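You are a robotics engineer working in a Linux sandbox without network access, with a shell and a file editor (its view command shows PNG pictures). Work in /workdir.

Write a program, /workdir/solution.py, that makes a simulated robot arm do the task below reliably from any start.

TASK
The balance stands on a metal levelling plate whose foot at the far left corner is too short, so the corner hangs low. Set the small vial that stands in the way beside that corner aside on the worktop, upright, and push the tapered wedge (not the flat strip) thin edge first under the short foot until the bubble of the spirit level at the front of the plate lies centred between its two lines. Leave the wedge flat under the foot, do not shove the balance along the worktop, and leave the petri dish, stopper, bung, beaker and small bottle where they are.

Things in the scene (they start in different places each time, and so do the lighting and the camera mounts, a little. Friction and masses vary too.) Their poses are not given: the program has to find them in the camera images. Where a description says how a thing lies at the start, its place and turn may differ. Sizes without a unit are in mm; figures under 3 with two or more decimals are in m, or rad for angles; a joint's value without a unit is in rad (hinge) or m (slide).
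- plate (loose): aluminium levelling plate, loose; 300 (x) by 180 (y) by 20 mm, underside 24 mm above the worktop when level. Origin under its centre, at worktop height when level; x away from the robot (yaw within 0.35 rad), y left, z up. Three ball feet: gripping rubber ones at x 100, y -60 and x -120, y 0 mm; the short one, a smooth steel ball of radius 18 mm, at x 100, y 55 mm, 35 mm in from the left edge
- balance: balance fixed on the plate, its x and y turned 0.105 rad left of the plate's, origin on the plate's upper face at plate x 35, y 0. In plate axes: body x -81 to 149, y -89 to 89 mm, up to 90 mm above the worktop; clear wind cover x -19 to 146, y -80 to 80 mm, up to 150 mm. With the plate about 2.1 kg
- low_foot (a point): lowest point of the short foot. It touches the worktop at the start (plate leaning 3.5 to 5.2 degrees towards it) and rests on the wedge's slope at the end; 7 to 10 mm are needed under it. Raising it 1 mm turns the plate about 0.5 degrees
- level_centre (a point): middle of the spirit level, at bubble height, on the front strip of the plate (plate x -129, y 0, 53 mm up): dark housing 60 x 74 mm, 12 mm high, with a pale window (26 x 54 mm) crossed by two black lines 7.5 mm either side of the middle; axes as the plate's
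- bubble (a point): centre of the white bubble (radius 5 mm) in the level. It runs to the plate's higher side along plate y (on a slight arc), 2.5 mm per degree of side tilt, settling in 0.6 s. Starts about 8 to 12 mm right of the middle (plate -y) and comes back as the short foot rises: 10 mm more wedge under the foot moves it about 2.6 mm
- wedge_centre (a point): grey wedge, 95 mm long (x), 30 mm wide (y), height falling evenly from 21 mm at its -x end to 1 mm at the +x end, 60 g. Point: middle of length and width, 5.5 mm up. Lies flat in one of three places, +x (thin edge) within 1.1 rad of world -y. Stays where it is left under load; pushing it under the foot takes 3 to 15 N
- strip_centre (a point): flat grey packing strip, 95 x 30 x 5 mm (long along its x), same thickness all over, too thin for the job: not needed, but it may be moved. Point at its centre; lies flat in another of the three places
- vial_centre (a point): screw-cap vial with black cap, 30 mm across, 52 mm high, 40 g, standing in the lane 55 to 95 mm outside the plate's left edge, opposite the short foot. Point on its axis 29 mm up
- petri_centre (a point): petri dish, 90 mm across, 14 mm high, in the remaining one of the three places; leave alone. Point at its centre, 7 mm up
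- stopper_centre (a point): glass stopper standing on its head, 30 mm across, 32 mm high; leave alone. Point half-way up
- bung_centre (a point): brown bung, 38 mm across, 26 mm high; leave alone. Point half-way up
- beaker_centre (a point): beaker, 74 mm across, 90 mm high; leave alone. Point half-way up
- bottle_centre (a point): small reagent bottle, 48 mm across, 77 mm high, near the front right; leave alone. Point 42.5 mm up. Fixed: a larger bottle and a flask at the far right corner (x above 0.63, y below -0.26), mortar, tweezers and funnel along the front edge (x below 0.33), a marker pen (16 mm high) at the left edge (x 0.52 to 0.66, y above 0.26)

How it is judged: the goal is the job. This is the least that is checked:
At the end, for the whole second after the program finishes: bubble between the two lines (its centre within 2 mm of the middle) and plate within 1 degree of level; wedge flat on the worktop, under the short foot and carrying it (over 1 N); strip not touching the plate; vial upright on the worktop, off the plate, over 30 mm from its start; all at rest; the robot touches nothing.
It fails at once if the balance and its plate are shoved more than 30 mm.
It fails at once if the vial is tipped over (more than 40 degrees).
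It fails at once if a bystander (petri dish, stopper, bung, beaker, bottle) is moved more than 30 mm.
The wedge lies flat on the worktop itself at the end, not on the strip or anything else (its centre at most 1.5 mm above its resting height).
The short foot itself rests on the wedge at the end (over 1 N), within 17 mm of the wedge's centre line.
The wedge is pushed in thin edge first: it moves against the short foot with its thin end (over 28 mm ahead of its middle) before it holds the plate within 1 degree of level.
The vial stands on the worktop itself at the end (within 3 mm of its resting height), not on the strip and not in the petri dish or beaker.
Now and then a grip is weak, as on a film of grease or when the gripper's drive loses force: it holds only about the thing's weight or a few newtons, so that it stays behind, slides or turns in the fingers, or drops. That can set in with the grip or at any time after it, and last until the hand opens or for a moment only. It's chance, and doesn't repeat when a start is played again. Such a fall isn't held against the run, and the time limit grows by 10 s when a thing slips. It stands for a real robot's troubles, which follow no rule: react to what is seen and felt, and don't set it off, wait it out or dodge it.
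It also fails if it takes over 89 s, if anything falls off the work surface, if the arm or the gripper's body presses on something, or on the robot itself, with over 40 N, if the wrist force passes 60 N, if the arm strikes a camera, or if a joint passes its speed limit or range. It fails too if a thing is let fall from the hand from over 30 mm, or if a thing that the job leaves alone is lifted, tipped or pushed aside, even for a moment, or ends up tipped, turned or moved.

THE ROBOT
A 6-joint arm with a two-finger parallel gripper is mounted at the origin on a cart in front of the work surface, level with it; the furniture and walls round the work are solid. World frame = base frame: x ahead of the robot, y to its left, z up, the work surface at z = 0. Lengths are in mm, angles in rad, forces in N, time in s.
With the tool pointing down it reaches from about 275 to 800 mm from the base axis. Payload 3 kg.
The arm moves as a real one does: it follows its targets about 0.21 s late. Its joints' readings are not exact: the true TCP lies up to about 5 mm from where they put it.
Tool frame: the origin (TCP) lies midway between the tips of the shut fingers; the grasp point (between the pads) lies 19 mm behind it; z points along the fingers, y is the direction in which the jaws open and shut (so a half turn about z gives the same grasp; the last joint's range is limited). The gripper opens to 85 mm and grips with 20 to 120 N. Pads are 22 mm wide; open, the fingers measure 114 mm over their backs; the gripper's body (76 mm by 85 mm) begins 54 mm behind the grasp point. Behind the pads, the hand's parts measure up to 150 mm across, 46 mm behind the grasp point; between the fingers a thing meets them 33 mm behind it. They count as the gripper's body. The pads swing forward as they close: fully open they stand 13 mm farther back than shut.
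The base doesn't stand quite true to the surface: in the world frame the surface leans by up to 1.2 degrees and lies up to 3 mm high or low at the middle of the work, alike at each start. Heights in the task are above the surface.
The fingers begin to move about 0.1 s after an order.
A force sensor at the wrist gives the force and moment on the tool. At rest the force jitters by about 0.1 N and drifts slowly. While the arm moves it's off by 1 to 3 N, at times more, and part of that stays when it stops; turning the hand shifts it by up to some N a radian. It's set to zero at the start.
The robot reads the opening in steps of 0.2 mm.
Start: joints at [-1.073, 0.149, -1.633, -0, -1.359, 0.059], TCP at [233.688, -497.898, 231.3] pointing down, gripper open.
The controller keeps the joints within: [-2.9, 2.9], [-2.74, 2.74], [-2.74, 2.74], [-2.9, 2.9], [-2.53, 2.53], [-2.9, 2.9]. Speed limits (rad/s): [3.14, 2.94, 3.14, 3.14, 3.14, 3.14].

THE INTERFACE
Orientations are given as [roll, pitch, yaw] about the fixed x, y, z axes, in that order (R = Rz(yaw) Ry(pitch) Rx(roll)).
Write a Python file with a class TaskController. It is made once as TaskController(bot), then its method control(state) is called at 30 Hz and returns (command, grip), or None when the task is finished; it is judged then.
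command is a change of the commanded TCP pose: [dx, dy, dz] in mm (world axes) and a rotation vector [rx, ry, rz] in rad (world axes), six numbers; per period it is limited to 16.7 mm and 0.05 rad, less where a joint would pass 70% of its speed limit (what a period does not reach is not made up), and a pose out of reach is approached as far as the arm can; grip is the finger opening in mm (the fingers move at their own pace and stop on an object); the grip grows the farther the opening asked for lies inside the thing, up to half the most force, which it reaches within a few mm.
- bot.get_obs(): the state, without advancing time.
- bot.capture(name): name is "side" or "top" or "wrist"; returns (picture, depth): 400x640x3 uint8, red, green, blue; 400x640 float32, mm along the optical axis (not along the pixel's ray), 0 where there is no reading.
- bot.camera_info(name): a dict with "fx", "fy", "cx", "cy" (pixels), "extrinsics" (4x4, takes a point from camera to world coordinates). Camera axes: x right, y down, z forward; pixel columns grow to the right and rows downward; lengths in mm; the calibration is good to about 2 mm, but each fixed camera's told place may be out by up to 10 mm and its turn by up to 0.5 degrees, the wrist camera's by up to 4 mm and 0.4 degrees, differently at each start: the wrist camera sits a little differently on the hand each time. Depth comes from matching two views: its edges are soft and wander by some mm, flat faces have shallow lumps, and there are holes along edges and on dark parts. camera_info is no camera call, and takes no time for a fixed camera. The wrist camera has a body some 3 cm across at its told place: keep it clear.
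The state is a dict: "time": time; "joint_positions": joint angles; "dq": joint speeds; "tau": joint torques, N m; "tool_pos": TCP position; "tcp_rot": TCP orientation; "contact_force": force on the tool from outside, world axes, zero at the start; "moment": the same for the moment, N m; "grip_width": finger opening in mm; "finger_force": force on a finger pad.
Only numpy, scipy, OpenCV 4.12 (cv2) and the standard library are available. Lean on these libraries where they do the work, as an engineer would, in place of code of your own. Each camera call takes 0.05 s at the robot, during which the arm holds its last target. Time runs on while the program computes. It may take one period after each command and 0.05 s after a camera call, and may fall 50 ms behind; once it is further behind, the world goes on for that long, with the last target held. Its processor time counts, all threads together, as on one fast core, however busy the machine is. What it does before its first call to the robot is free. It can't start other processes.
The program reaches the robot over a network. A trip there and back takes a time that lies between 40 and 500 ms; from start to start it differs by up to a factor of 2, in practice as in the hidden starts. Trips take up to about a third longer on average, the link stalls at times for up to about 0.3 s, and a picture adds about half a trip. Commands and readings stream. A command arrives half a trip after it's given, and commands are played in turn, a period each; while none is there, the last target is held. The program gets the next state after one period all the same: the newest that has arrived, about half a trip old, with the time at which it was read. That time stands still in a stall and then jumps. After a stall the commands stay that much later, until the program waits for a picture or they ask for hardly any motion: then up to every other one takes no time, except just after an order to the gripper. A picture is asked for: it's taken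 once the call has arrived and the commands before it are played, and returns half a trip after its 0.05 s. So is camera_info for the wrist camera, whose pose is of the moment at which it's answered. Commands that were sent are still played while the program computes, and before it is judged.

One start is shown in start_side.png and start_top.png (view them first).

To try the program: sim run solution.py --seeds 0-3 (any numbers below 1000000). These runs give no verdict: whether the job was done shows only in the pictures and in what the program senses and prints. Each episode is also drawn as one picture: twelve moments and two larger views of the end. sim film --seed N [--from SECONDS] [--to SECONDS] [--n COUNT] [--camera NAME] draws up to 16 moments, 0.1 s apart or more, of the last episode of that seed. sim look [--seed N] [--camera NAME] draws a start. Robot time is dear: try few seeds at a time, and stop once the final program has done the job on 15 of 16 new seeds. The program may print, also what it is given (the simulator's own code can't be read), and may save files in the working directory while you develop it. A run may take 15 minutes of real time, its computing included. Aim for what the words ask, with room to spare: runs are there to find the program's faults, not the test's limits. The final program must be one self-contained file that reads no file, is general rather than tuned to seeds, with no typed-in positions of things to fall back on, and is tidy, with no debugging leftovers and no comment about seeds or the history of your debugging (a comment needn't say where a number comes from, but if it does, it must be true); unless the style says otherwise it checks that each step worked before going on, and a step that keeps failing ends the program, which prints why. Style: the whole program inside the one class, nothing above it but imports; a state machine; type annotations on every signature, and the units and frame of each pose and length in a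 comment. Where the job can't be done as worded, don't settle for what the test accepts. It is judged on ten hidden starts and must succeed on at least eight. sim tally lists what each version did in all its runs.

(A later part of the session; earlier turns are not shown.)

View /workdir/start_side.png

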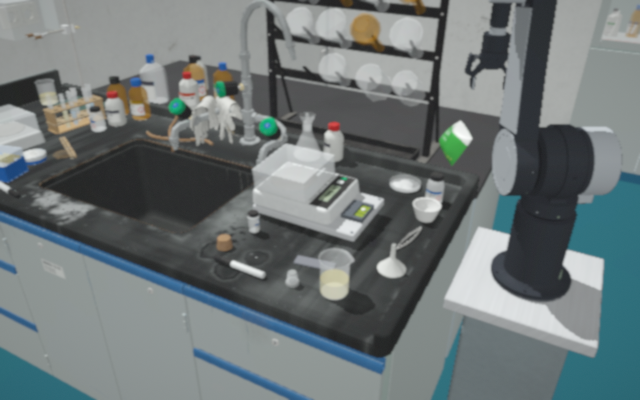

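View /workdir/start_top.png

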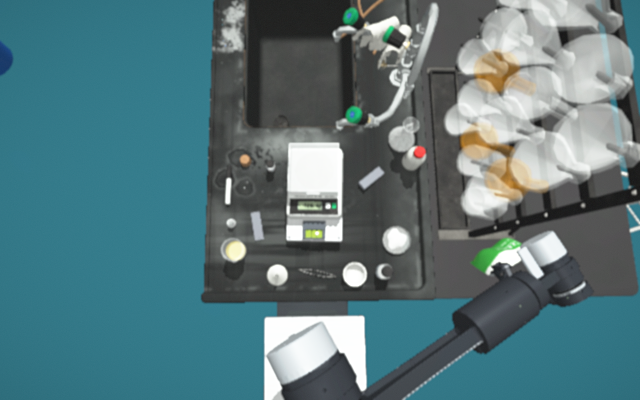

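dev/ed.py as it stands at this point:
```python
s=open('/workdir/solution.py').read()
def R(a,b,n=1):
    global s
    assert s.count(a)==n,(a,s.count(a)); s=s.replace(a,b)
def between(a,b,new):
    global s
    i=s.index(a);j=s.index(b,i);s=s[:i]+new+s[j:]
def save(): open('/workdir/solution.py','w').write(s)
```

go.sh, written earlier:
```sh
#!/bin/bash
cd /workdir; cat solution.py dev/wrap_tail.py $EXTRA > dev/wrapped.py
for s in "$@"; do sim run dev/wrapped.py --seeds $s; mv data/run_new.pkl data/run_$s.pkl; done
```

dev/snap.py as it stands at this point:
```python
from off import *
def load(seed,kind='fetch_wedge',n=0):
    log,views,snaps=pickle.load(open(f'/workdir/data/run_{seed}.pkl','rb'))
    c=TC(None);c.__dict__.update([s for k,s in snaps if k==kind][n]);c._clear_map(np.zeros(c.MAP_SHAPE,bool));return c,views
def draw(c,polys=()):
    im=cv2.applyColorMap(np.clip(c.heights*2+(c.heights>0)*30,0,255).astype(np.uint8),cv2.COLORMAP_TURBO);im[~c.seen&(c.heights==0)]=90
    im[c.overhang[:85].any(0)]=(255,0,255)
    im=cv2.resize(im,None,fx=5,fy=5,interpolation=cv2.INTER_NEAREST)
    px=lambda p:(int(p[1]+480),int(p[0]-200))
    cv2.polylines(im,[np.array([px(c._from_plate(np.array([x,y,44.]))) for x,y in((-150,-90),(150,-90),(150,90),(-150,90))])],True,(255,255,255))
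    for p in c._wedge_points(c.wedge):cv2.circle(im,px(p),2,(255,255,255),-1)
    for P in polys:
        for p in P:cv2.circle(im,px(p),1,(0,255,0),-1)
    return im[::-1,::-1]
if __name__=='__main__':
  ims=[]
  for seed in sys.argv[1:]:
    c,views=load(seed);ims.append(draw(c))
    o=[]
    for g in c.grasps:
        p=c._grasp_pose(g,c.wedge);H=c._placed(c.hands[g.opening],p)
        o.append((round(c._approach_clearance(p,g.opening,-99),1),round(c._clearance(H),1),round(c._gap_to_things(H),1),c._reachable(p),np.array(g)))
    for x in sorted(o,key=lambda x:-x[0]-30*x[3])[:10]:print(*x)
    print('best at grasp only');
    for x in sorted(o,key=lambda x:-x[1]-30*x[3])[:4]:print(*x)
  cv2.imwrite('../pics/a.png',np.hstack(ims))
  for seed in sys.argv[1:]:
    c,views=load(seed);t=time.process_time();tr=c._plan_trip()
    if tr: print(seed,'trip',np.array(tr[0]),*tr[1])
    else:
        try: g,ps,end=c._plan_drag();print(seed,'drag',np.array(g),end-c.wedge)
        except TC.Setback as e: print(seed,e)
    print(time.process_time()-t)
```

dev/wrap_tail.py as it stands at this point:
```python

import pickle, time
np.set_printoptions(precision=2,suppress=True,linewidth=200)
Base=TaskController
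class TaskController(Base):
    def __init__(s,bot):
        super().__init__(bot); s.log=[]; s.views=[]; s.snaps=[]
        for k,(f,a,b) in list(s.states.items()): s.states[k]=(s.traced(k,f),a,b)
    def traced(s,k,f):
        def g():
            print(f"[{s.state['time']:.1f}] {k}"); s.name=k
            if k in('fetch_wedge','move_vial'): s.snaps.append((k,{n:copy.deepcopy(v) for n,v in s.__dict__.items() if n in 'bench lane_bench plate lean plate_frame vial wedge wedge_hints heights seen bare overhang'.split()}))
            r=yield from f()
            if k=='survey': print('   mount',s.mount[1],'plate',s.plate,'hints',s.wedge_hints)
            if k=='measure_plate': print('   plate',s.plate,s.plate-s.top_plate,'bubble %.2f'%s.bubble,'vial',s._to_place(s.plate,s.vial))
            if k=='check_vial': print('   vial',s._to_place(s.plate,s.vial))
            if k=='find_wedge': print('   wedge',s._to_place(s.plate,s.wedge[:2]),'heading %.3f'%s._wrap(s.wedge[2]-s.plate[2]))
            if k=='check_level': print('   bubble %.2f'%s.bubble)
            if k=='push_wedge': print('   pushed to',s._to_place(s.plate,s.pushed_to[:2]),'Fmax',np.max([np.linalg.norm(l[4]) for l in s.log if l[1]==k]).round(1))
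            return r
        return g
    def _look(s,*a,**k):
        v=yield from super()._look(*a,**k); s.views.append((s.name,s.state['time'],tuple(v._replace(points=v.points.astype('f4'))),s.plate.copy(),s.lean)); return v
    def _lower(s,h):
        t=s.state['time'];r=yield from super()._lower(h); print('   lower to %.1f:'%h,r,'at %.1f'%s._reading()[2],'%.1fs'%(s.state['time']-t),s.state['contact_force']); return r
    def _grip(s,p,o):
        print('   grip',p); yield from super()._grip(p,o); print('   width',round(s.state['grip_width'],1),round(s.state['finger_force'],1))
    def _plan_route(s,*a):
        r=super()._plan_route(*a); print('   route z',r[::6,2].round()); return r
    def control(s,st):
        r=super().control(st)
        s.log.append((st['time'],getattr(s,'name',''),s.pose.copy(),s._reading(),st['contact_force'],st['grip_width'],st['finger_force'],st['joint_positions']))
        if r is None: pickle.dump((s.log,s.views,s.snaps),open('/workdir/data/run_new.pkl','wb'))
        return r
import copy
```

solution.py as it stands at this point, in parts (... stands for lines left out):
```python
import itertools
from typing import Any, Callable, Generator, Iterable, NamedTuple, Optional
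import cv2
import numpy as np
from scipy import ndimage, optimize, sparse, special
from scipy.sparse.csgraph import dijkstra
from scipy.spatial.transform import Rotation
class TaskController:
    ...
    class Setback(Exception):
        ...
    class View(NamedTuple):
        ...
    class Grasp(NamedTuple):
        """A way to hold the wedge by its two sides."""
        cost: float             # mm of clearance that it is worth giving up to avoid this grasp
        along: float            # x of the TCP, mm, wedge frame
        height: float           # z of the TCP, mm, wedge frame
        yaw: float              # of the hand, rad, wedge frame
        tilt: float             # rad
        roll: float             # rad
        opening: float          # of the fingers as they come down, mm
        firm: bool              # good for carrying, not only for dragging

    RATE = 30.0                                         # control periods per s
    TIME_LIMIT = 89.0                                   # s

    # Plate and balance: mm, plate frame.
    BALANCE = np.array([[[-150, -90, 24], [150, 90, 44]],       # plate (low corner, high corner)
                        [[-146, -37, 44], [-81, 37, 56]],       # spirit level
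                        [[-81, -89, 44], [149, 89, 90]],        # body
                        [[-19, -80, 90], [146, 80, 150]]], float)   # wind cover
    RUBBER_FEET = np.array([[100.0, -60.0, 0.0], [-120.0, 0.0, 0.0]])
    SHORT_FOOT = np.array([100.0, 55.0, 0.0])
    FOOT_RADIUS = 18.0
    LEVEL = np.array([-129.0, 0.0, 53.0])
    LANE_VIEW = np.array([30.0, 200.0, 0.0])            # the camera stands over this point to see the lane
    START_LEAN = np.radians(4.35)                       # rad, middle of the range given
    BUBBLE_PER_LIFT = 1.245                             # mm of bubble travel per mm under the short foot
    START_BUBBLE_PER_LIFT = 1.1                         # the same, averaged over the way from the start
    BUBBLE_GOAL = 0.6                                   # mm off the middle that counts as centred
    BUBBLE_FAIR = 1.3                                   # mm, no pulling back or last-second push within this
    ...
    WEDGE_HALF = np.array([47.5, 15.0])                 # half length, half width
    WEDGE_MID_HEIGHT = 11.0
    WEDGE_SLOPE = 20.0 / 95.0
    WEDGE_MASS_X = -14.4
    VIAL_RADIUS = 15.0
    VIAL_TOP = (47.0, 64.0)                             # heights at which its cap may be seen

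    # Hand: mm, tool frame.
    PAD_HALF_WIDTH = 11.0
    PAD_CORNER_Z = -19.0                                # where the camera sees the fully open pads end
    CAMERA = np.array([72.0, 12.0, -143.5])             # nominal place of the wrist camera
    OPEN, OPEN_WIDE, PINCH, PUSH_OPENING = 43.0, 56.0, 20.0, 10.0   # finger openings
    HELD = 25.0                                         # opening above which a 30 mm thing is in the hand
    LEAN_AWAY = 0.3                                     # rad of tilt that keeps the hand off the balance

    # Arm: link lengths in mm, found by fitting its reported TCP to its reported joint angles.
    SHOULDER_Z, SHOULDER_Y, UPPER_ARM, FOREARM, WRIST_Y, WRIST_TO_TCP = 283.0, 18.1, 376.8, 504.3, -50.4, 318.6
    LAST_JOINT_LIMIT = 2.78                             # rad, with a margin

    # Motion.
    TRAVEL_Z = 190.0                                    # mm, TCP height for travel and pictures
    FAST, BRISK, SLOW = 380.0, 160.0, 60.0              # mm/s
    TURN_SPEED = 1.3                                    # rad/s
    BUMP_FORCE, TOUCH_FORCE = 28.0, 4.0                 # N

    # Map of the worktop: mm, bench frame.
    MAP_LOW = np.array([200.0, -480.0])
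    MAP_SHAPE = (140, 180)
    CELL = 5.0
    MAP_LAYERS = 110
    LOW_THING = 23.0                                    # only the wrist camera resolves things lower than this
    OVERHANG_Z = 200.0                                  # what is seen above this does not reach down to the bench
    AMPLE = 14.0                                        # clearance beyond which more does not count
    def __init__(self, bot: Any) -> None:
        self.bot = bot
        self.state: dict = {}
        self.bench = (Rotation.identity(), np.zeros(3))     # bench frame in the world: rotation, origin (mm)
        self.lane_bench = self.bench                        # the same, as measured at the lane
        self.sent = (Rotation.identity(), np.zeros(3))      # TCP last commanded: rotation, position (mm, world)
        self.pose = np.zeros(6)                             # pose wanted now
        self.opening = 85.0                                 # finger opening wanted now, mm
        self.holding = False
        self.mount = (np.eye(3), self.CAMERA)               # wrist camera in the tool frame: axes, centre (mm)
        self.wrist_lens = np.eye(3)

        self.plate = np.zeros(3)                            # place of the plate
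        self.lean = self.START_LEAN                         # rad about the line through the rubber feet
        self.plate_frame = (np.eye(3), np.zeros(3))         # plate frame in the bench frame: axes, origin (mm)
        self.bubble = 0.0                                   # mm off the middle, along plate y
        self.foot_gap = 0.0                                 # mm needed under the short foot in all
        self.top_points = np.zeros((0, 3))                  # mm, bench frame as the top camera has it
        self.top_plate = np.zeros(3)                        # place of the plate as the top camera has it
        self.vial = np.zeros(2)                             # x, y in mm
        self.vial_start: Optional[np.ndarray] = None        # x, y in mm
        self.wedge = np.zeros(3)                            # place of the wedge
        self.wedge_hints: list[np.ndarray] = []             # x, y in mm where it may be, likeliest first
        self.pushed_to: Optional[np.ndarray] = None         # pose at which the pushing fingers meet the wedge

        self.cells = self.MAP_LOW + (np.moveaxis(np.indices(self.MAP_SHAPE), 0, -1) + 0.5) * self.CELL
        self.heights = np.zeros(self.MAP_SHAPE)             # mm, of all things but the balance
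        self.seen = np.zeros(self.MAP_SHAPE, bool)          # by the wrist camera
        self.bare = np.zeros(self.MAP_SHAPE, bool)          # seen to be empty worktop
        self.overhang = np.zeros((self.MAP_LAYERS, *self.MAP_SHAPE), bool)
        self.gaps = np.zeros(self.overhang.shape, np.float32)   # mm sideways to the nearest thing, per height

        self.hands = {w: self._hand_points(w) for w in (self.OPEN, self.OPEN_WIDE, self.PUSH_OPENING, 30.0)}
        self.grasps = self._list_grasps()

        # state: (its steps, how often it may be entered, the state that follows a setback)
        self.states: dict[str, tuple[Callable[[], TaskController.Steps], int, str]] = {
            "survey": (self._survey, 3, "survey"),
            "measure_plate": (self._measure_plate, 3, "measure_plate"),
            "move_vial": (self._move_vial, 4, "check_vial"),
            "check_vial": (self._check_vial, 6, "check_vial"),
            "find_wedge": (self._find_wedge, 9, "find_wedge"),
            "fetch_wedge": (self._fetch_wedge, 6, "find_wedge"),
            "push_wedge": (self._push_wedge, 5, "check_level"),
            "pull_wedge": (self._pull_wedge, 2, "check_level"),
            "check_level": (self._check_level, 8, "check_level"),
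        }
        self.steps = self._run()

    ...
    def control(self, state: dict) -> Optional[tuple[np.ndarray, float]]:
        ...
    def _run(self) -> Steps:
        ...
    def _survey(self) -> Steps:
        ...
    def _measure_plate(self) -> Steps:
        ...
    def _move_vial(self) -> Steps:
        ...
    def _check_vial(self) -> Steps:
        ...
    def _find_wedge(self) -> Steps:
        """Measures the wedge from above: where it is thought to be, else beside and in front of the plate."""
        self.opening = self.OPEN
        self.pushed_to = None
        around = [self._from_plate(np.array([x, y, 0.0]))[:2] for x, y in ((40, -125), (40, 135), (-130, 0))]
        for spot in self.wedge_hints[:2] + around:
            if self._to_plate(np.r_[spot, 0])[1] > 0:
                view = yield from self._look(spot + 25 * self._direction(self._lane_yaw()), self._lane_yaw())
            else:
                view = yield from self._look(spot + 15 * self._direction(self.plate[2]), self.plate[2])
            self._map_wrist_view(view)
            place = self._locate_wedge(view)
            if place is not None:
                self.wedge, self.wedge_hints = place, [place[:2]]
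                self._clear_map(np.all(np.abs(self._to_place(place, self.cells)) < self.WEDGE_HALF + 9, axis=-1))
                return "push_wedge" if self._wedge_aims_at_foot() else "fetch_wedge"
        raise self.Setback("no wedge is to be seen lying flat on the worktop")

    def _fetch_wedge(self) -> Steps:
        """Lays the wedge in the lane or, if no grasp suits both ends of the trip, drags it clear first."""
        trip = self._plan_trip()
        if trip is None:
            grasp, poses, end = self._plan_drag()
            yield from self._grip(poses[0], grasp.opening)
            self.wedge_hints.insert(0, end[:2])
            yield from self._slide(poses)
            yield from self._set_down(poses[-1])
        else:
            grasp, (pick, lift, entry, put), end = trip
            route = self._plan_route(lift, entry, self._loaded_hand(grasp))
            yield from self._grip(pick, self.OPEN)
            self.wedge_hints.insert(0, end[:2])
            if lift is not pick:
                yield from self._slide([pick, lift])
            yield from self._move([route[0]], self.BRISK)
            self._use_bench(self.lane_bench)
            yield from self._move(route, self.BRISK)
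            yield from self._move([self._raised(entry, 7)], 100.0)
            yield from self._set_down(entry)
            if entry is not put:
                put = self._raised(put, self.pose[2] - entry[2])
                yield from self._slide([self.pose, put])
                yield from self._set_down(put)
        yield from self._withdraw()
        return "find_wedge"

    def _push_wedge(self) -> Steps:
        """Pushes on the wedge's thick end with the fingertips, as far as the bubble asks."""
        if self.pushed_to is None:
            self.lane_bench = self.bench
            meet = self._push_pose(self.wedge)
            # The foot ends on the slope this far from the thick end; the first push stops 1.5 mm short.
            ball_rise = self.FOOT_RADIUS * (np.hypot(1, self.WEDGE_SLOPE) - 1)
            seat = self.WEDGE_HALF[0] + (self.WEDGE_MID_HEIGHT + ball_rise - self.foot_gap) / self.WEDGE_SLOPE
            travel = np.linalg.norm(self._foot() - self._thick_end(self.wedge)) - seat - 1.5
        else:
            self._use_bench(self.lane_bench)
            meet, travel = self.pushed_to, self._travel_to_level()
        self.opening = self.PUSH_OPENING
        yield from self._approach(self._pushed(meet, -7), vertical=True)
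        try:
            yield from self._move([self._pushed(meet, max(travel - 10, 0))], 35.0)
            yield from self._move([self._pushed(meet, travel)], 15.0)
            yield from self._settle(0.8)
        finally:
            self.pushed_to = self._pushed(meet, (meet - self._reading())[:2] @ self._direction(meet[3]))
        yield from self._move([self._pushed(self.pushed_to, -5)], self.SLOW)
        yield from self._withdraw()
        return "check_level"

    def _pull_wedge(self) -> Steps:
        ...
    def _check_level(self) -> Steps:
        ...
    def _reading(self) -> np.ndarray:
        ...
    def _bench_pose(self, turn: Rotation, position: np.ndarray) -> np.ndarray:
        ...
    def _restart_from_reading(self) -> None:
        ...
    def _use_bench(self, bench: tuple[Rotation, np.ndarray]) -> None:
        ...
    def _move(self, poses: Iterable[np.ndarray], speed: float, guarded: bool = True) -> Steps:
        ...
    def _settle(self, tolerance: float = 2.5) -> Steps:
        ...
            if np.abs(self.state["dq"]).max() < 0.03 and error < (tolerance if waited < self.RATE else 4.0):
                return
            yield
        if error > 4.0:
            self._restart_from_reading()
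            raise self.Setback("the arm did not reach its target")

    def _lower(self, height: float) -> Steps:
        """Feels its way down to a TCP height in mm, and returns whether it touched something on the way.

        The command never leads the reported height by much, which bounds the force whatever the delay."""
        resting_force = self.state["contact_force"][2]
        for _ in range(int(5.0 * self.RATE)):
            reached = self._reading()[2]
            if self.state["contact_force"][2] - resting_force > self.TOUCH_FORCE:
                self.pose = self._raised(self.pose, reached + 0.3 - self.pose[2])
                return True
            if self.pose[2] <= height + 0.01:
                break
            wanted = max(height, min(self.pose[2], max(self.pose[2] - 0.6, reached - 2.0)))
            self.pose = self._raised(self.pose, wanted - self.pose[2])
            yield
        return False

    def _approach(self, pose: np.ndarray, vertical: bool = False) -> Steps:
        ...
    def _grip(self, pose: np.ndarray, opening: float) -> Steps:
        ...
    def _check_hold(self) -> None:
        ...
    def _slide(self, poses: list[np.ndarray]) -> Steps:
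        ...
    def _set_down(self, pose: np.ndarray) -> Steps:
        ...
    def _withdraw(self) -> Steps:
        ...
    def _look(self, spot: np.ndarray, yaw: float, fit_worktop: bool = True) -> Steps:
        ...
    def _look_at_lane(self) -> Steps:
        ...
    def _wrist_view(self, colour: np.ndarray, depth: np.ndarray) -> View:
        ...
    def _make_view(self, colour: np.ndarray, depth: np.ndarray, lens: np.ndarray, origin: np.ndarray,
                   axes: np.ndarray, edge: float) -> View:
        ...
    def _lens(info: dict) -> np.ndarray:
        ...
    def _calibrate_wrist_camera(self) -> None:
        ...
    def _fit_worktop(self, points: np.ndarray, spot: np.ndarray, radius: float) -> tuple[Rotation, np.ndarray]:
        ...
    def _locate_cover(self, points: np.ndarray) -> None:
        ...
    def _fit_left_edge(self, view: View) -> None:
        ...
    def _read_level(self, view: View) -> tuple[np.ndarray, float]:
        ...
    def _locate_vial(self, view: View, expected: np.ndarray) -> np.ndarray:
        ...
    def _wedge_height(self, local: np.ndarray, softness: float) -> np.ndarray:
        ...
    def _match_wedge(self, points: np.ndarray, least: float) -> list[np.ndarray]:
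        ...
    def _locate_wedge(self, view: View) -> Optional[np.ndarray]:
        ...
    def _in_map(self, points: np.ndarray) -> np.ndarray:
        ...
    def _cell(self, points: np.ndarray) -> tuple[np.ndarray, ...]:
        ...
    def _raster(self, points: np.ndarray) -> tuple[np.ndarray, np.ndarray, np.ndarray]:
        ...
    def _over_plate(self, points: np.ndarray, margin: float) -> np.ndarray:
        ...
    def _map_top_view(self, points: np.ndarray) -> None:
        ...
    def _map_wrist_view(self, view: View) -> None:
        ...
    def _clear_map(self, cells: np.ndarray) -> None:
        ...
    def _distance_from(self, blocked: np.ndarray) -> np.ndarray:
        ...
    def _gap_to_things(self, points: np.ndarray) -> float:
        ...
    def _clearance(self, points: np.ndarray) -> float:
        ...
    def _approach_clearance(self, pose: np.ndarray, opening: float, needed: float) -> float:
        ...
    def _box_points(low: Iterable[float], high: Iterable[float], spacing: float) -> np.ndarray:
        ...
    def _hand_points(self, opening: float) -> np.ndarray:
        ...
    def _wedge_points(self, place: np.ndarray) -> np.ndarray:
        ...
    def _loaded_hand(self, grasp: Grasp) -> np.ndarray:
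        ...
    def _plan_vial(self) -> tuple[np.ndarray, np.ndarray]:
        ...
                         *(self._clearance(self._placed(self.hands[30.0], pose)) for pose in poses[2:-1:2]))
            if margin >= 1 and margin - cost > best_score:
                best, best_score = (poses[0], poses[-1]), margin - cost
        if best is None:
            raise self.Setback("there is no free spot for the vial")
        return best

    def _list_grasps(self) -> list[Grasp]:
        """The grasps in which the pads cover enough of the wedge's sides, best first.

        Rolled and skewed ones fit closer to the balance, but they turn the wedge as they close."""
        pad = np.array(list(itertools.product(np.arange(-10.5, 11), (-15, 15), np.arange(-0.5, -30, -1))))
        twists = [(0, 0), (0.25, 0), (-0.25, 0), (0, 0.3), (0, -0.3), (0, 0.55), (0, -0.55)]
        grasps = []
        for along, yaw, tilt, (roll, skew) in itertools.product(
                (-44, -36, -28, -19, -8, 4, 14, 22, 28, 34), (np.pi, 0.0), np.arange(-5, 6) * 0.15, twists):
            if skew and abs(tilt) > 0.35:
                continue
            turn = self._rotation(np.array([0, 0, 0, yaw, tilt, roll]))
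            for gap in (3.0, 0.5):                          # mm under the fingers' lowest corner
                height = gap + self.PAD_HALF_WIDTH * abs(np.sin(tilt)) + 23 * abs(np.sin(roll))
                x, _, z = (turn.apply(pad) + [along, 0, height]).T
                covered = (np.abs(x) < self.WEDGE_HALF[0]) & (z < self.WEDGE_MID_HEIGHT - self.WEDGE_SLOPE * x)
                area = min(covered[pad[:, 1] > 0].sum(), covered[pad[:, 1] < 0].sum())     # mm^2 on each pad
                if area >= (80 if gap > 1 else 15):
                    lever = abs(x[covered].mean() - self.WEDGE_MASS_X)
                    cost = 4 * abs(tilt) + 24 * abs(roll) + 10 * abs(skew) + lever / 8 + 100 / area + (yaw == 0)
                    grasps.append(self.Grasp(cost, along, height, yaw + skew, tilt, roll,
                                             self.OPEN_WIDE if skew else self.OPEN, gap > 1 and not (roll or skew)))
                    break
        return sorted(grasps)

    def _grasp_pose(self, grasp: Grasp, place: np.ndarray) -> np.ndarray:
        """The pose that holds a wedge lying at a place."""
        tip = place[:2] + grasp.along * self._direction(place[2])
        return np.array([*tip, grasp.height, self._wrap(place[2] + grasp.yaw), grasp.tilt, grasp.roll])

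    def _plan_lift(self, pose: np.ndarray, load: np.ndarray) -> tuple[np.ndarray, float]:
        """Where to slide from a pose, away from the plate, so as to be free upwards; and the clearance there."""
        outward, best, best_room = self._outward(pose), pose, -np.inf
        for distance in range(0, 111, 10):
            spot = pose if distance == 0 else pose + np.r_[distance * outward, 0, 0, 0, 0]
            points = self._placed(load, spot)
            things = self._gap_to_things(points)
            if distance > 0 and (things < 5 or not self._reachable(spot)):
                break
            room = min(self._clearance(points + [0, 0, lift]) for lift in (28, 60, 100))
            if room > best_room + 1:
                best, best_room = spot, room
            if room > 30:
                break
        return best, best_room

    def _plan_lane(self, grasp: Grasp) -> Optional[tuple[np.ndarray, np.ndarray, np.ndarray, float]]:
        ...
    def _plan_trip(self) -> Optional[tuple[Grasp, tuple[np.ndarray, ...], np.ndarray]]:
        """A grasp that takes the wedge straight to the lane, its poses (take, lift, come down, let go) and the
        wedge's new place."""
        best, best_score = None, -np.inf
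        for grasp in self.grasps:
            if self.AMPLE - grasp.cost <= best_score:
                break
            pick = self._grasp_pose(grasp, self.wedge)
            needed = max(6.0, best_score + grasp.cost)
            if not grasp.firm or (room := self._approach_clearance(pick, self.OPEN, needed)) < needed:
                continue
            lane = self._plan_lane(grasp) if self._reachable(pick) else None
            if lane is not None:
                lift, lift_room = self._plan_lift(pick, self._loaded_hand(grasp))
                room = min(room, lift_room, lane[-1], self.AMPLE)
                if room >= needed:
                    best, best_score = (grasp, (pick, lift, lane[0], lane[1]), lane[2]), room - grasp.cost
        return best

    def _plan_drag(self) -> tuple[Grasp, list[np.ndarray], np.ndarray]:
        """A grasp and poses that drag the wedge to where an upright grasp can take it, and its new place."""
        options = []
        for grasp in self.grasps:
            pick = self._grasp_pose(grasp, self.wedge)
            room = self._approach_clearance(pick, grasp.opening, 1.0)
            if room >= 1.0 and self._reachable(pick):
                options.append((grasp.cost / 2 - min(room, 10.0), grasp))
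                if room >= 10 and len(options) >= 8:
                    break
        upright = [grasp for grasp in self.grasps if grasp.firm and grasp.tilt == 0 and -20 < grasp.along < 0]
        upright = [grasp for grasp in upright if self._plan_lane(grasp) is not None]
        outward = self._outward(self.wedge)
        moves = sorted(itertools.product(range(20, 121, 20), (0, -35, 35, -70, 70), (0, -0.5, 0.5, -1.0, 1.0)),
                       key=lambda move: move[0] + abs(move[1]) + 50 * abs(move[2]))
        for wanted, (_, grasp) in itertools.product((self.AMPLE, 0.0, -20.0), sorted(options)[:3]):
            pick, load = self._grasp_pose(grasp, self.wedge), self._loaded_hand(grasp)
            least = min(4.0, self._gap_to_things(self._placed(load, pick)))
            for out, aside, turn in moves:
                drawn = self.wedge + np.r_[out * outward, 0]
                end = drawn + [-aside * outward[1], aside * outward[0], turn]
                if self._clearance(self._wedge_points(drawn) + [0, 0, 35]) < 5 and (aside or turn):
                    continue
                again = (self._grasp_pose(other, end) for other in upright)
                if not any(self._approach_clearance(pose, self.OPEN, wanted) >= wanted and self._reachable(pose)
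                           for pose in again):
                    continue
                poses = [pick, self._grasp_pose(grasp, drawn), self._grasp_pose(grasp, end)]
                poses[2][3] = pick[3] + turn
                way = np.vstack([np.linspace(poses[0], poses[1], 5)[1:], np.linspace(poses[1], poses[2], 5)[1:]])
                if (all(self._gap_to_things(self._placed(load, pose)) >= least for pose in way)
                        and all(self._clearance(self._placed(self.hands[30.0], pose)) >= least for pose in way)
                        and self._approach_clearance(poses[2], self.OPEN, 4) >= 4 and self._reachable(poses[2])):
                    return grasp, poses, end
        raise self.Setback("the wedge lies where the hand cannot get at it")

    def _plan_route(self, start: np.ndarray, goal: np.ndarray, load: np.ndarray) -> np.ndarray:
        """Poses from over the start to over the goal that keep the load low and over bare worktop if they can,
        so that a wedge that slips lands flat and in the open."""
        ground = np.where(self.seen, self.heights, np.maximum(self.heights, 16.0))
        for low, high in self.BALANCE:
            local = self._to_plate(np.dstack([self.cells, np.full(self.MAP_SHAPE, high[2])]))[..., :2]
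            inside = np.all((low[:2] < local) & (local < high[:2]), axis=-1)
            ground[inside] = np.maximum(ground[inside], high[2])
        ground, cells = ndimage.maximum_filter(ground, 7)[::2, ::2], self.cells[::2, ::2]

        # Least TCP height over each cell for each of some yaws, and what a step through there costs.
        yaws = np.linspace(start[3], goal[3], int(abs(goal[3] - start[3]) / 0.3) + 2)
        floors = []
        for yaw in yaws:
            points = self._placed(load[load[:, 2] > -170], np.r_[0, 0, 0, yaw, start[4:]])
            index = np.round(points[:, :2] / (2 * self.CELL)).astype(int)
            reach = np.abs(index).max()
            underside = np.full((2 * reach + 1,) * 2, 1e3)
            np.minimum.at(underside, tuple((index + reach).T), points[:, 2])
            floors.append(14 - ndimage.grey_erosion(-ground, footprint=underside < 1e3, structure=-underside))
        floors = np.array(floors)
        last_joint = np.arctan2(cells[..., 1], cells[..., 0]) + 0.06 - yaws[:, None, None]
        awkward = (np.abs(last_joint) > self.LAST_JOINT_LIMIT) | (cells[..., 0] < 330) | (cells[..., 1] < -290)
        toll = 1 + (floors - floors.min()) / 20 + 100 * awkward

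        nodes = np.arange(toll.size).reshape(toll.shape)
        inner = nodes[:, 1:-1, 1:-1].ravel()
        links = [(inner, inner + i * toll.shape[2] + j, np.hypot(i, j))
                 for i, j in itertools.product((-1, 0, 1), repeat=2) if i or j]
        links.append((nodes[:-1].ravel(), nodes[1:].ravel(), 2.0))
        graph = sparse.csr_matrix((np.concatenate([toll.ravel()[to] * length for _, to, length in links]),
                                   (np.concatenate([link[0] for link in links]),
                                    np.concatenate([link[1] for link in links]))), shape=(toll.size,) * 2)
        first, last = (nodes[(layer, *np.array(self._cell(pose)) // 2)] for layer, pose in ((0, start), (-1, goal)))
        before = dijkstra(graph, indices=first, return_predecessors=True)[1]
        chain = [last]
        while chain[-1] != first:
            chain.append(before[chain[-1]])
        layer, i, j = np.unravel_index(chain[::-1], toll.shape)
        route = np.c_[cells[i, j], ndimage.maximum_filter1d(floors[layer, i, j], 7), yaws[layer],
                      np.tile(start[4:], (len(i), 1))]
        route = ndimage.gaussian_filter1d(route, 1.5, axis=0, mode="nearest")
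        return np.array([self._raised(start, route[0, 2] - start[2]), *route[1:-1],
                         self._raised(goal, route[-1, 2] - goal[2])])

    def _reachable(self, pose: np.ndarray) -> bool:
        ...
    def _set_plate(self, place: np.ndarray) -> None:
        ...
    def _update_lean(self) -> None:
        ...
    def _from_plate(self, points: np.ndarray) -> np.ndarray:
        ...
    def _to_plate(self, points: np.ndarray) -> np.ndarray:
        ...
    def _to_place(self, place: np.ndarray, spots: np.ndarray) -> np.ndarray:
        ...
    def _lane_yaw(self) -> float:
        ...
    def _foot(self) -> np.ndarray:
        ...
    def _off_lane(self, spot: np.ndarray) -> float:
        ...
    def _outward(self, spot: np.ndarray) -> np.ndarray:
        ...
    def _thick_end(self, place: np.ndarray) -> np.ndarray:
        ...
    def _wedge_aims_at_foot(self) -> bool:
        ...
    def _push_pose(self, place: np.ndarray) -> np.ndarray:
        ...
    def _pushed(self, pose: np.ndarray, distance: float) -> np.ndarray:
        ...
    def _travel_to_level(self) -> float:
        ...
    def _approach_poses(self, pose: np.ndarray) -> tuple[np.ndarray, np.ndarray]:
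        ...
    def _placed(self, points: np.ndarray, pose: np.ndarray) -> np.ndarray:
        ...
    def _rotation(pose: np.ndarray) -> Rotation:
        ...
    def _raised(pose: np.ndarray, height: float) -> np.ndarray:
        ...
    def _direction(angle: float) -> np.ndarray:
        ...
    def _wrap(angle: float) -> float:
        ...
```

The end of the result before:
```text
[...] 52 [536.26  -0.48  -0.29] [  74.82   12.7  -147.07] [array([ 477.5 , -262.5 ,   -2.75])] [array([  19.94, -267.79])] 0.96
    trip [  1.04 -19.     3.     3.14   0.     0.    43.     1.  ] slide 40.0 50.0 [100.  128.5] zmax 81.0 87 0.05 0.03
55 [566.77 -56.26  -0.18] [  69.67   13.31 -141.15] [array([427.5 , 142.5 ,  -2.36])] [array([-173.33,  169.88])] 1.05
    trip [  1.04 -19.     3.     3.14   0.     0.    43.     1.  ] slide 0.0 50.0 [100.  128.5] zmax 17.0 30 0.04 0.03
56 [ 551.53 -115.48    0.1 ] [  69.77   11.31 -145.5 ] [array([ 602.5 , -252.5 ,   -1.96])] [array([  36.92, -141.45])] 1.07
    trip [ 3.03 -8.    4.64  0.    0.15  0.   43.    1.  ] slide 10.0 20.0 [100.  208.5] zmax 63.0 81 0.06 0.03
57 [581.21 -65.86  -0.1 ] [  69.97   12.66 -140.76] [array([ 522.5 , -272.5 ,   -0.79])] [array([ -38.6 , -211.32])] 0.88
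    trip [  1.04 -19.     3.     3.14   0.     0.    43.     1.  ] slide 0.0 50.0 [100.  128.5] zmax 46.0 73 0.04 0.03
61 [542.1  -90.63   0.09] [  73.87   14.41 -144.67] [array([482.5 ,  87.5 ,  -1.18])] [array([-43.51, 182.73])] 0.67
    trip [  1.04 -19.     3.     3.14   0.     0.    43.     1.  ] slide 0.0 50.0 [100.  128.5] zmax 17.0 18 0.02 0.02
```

```bash
cd /workdir/dev; cp ../solution.py sol_v1.py; python3 - <<'E'
from ed import *
R("""        roll: float             # rad
        opening: float          # of the fingers as they come down, mm
        firm: bool              # good for carrying, not only for dragging
""","")
between("    def _list_grasps","    def _plan_lift",'''    def _list_grasps(self) -> list[Grasp]:
        """The grasps in which the pads cover enough of the wedge's sides, best first."""
        pad = np.array(list(itertools.product(np.arange(-10.5, 11), [0], np.arange(-0.5, -30, -1))))
        grasps = []
        for along, yaw, tilt in itertools.product((-36, -28, -19, -8, 4, 12), (np.pi, 0.0), np.arange(-3, 4) * 0.15):
            height = 3.0 + self.PAD_HALF_WIDTH * abs(np.sin(tilt))
            x, _, z = self._placed(pad, np.array([along, 0, height, yaw, tilt, 0])).T
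            covered = (np.abs(x) < self.WEDGE_HALF[0]) & (z < self.WEDGE_MID_HEIGHT - self.WEDGE_SLOPE * x)
            if covered.sum() >= 80:                         # mm^2
                lever = abs(x[covered].mean() - self.WEDGE_MASS_X)
                cost = 4 * abs(tilt) + lever / 8 + 100 / covered.sum() + (yaw == 0)
                grasps.append(self.Grasp(cost, along, height, yaw, tilt))
        return sorted(grasps)

    def _grasp_pose(self, grasp: Grasp, place: np.ndarray) -> np.ndarray:
        """The pose that holds a wedge lying at a place."""
        tip = place[:2] + grasp.along * self._direction(place[2])
        return np.array([*tip, grasp.height, self._wrap(place[2] + grasp.yaw), grasp.tilt, 0.0])

''')
R("""            if not grasp.firm or (room := self._approach_clearance(pick, self.OPEN, needed)) < needed:
                continue
            lane = self._plan_lane(grasp) if self._reachable(pick) else None
""","""            room = self._approach_clearance(pick, self.OPEN, needed)
            lane = self._plan_lane(grasp) if room >= needed and self._reachable(pick) else None
""")
between("    def _plan_drag","    def _plan_route",'''    def _plan_shift(self) -> Optional[tuple[list[np.ndarray], np.ndarray]]:
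        """Poses that slide and turn the gripped wedge to where an upright grasp can take it to the lane, and
        the wedge's new place."""
        holds = (grasp for grasp in self.grasps if self._can_grasp(grasp, self.wedge, 5.0))
        upright = [grasp for grasp in self.grasps
                   if grasp.tilt == 0 and -20 < grasp.along < 0 and self._plan_lane(grasp) is not None]
        outward = self._outward(self.wedge)
        moves = sorted(itertools.product(range(0, 101, 20), (0, -35, 35, -70, 70), (0, -0.5, 0.5, -1.0, 1.0)),
                       key=lambda move: move[0] + abs(move[1]) + 50 * abs(move[2]))
        for grasp in itertools.islice(holds, 3):
            pick, load = self._grasp_pose(grasp, self.wedge), self._loaded_hand(grasp)
            for out, aside, turn in moves:
                drawn = self.wedge + np.r_[out * outward, 0]
                end = drawn + [-aside * outward[1], aside * outward[0], turn]
                if (self._clearance(self._wedge_points(drawn) + [0, 0, 35]) < 5
                        or not any(self._can_grasp(other, end, 10.0) for other in upright)):
                    continue
                poses = [pick, self._grasp_pose(grasp, drawn), self._grasp_pose(grasp, end)]
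                poses[2][3] = pick[3] + turn
                way = np.vstack([np.linspace(poses[0], poses[1], 5), np.linspace(poses[1], poses[2], 5)])
                if self._can_grasp(grasp, end, 5.0) and all(
                        self._gap_to_things(self._placed(load, pose)) >= 4
                        and self._clearance(self._placed(self.hands[30.0], pose)) >= 4 for pose in way):
                    return poses, end
        return None

    def _can_grasp(self, grasp: Grasp, place: np.ndarray, margin: float) -> bool:
        """Whether the hand gets to a wedge at a place with a clearance in mm."""
        pose = self._grasp_pose(grasp, place)
        return self._approach_clearance(pose, self.OPEN, margin) >= margin and self._reachable(pose)

    def _plan_rake(self) -> tuple[np.ndarray, np.ndarray]:
        """The pose at which the shut fingertips rest on the wedge, and how far (x, y in mm) they can drag it."""
        outward = self._outward(self.wedge)
        bearing = np.arctan2(outward[1], outward[0])
        tip_face = np.array(list(itertools.product(np.linspace(-11, 11, 9), np.linspace(-7, 7, 5), [0])))
        presses = []
        for along, across, turn, tilt in itertools.product(
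                range(-40, 57, 8), (-16, -8, 0, 8, 16), (0, -0.35, 0.35), (0, 0.15, 0.3)):
            tip = self.wedge[:2] + Rotation.from_euler("z", self.wedge[2]).apply([along, across, 0])[:2]
            pose = np.array([*tip, 0, self._wrap(bearing + turn), tilt, 0])
            face = self._placed(tip_face, pose)
            local = self._to_place(self.wedge, face[:, :2])
            rest = self._wedge_height(local, 0.1) - face[:, 2]      # TCP height at which each point touches
            well_on = np.all(np.abs(local) < self.WEDGE_HALF - 4, axis=1) & (rest > rest.max() - 1)
            if well_on.sum() >= 2 and rest.max() + face[:, 2].min() > 2.5:
                pose = self._raised(pose, rest.max())
                room = self._clearance(self._placed(self.hands[0.0], pose))
                presses.append((min(room, 8.0) - 4 * tilt - abs(turn) - abs(across) / 10, pose))
        best, best_score = None, 0.0
        for merit, pose in sorted(presses, key=lambda press: -press[0])[:40]:
            if self._approach_clearance(pose, 0.0, 2.0) < 2.0 or not self._reachable(pose):
                continue
            for slant in (0, -0.5, 0.5, -0.9, 0.9):
                for distance in range(10, 71, 10):
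                    drag = distance * self._direction(bearing + slant)
                    end = pose + np.r_[drag, 0, 0, 0, 0]
                    if (self._approach_clearance(end, 0.0, 2.0) < 2.0
                            or self._gap_to_things(self._wedge_points(self.wedge + np.r_[drag, 0])) < 4):
                        break
                    score = min(drag @ outward, 50) + 3 * merit - distance / 20
                    if score > best_score:
                        best, best_score = (pose, drag), score
            if best_score > 45 + 3 * merit:
                break
        if best is None:
            raise self.Setback("the wedge lies where the hand cannot get at it")
        return best

''')
between("    def _fetch_wedge","    def _push_wedge",'''    def _carry_wedge(self) -> Steps:
        """Lays the wedge in the lane, thin edge towards the foot, if one grasp suits both ends of the trip."""
        trip = self._plan_trip()
        if trip is None:
            return "shift_wedge"
        grasp, (pick, lift, entry, put), end = trip
        route = self._plan_route(lift, entry, self._loaded_hand(grasp))
        yield from self._grip(pick, self.OPEN)
        self.wedge_hints.insert(0, end[:2])
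        if lift is not pick:
            yield from self._slide([pick, lift])
        yield from self._move([route[0]], self.BRISK)
        self._use_bench(self.lane_bench)
        yield from self._move(route, self.BRISK)
        yield from self._move([self._raised(entry, 7)], 100.0)
        yield from self._set_down(entry)
        if entry is not put:
            put = self._raised(put, self.pose[2] - entry[2])
            yield from self._slide([self.pose, put])
            yield from self._set_down(put)
        yield from self._withdraw()
        return "find_wedge"

    def _shift_wedge(self) -> Steps:
        """Slides and turns the wedge into the open so as to grasp it anew, if it can be gripped at all."""
        shift = self._plan_shift()
        if shift is None:
            return "rake_wedge"
        poses, end = shift
        yield from self._grip(poses[0], self.OPEN)
        self.wedge_hints.insert(0, end[:2])
        yield from self._slide(poses)
        yield from self._set_down(poses[-1])
        yield from self._withdraw()
        return "find_wedge"

    def _rake_wedge(self) -> Steps:
        """Presses the shut fingertips on the wedge and drags it out from under or beside the plate."""
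        press, drag = self._plan_rake()
        self.opening = 0.0
        yield from self._approach(self._raised(press, 4))
        resting_force = self.state["contact_force"][2]
        if not (yield from self._lower(press[2] - 3.0, 1.4)):
            raise self.Setback("the fingertips did not meet the wedge")
        self.wedge_hints = [self.wedge[:2] + drag]
        self.pose = self._raised(self.pose, -0.8)
        periods = int(np.linalg.norm(drag) / 20.0 * self.RATE)
        for period in range(-15, periods):                  # the first periods only let the force build up
            force = self.state["contact_force"][2] - resting_force
            if force > self.BUMP_FORCE + 7:
                break
            self.pose = self._raised(self.pose, 0.002 * (force - self.RAKE_FORCE))
            if period >= 0:
                self.pose[:2] += drag / periods
            yield
        else:
            yield from self._settle()
        yield from self._withdraw()
        return "find_wedge"

''')
R('''            "fetch_wedge": (self._fetch_wedge, 6, "find_wedge"),
''','''            "carry_wedge": (self._carry_wedge, 7, "find_wedge"),
            "shift_wedge": (self._shift_wedge, 4, "find_wedge"),
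            "rake_wedge": (self._rake_wedge, 3, "find_wedge"),
''')
R('else "fetch_wedge"','else "carry_wedge"')
R("BUMP_FORCE, TOUCH_FORCE = 28.0, 4.0                 # N","BUMP_FORCE, TOUCH_FORCE, RAKE_FORCE = 28.0, 4.0, 9.0    # N")
R("(self.OPEN, self.OPEN_WIDE, self.PUSH_OPENING, 30.0)","(self.OPEN, self.OPEN_WIDE, self.PUSH_OPENING, 30.0, 0.0)")
R("OPEN, OPEN_WIDE, PINCH, PUSH_OPENING = 43.0, 56.0,","OPEN, OPEN_WIDE, PINCH, PUSH_OPENING = 43.0, 50.0,")
R("def _lower(self, height: float)","def _lower(self, height: float, lead: float = 2.0)")
R("The command never leads the reported height by much, which bounds the force whatever the delay.","The command leads the reported height by `lead` mm at most, which bounds the force whatever the delay.")
R("reached - 2.0)))","reached - lead)))")
R("""            if self._to_plate(np.r_[spot, 0])[1] > 0:
                view = yield from self._look(spot + 25 * self._direction(self._lane_yaw()), self._lane_yaw())
            else:
                view = yield from self._look(spot + 15 * self._direction(self.plate[2]), self.plate[2])
""","""            yaw = self._lane_yaw() if self._to_place(self.plate, spot)[1] > 0 else self.plate[2]
            view = yield from self._look(np.clip(spot + 20 * self._direction(yaw), *self.VIEW_RANGE), yaw)
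""")
R("    FAST, BRISK","    VIEW_RANGE = np.array([[400.0, -270.0], [740.0, 280.0]])    # mm, x and y of the camera: in reach, off the rack\n    FAST, BRISK")
save()
E
sed -i "s/if k in('fetch_wedge','move_vial')/if k in('carry_wedge','move_vial')/; s/def _lower(s,h):/def _lower(s,h,*a):/; s/super()._lower(h)/super()._lower(h,*a)/" wrap_tail.py
cat >> wrap_tail.py <<'E'
def _pr(s):
    r=Base._plan_rake(s); print('   rake',r); return r
TaskController._plan_rake=_pr
E
sed -i "s/kind='fetch_wedge'/kind=('fetch_wedge','carry_wedge')/; s/if k==kind/if k in kind/" snap.py
python3 - <<'E'
s=open('snap.py').read();s=s[:s.index("if __name__")]+'''if __name__=='__main__':
  ims=[]
  for seed in sys.argv[1:]:
    c,views=load(*([seed] if ':' not in seed else [seed.split(':')[0],('carry_wedge',),int(seed.split(':')[1])]));t=time.process_time();tr=c._plan_trip();P=[]
    if tr:
        print(seed,'trip',np.array(tr[0]),*tr[1]);P=[c._plan_route(tr[1][1],tr[1][2],c._loaded_hand(tr[0]))]
    elif (sh:=c._plan_shift()): print(seed,'shift',sh)
    else:
        try: r=c._plan_rake();print(seed,'rake',r,c._approach_clearance(r[0],0.0,0));P=[c._placed(c.hands[0.0],r[0])]
        except TC.Setback as e: print(seed,e)
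    print(time.process_time()-t);ims.append(draw(c,P))
  cv2.imwrite('../pics/a.png',np.hstack(ims))
'''
open('snap.py','w').write(s)
E
export OMP_NUM_THREADS=1 OPENBLAS_NUM_THREADS=1; python3 snap.py 56 10 && ./go.sh 10
```

```text
56 trip [ 3.03 -8.    4.64  0.    0.15] [ 592.32 -238.93    4.64   -2.09    0.15    0.  ] [ 593.26 -248.89    4.64   -2.09    0.15    0.  ] [623.61 134.09   4.64  -1.48   0.15   0.  ] [624.55 124.13   4.64  -1.48   0.15   0.  ]
0.1639500559999999
10 rake (array([ 574.43, -267.4 ,    6.99,   -1.79,    0.  ,    0.  ]), array([-19.77, -22.57])) 8.544712385799087
0.5211676189999999
seed 10: ran (52.05 s, 3.92 s of it while the program computed)
  peaks (forces smoothed over 0.04 s; joint_speed as a share of its limit): {'wrist_N': 10.41, 'joint_speed': 0.44}
  printed:
    [0.0] survey
       mount [  74.42   14.81 -145.78] plate [ 559.71 -137.09   -0.22] hints [array([447.5, 312.5])]
    [0.0] measure_plate
       plate [ 557.58 -141.1    -0.22] [-2.13 -4.01  0.01] bubble -8.83 vial [104.7  171.75]
    [5.8] move_vial
       grip [693.11  -0.7   17.     0.83   0.3    0.  ]
       lower to 17.0: False at 18.7 0.7s [ 1.24 -1.79  0.63]
       width 27.9 59.4
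       lower to 17.3: False at 19.0 2.4s [ 1.66 -2.14 -0.34]
    [15.4] check_vial
       vial [ 14.49 223.7 ]
    [16.9] find_wedge
       wedge [ 25.02 -96.07] heading -0.898
    [21.6] carry_wedge
    [21.6] shift_wedge
    [21.6] rake_wedge
       rake (array([ 564.4 , -265.4 ,    8.68,   -1.79,    0.  ,    0.  ]), array([-44.99, -21.81]))
       lower to 5.7: False at 6.9 3.0s [0.48 0.74 0.06]
    28.6 s, rake_wedge: the fingertips did not meet the wedge
    [29.9] find_wedge
       wedge [ 24.75 -95.6 ] heading -0.891
    [32.2] carry_wedge
    [32.2] shift_wedge
    [32.2] rake_wedge
       rake (array([ 564.42, -264.85,    8.67,   -1.79,    0.  ,    0.  ]), array([-44.99, -21.81]))
       lower to 5.7: False at 7.0 3.0s [0.13 0.56 0.04]
    38.9 s, rake_wedge: the fingertips did not meet the wedge
    [40.1] find_wedge
       wedge [ 24.14 -95.15] heading -0.883
    [42.4] carry_wedge
    [42.4] shift_wedge
    [42.4] rake_wedge
       rake (array([ 564.12, -264.25,    8.67,   -1.79,    0.  ,    0.  ]), array([-44.99, -21.81]))
       lower to 5.7: False at 7.0 3.0s [ 0.34  0.53 -0.02]
    49.2 s, rake_wedge: the fingertips did not meet the wedge
    giving up: the fingertips did not meet the wedge
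seed 10 drawn, picture: /workdir/pics/film_37_10.png
1 run
```

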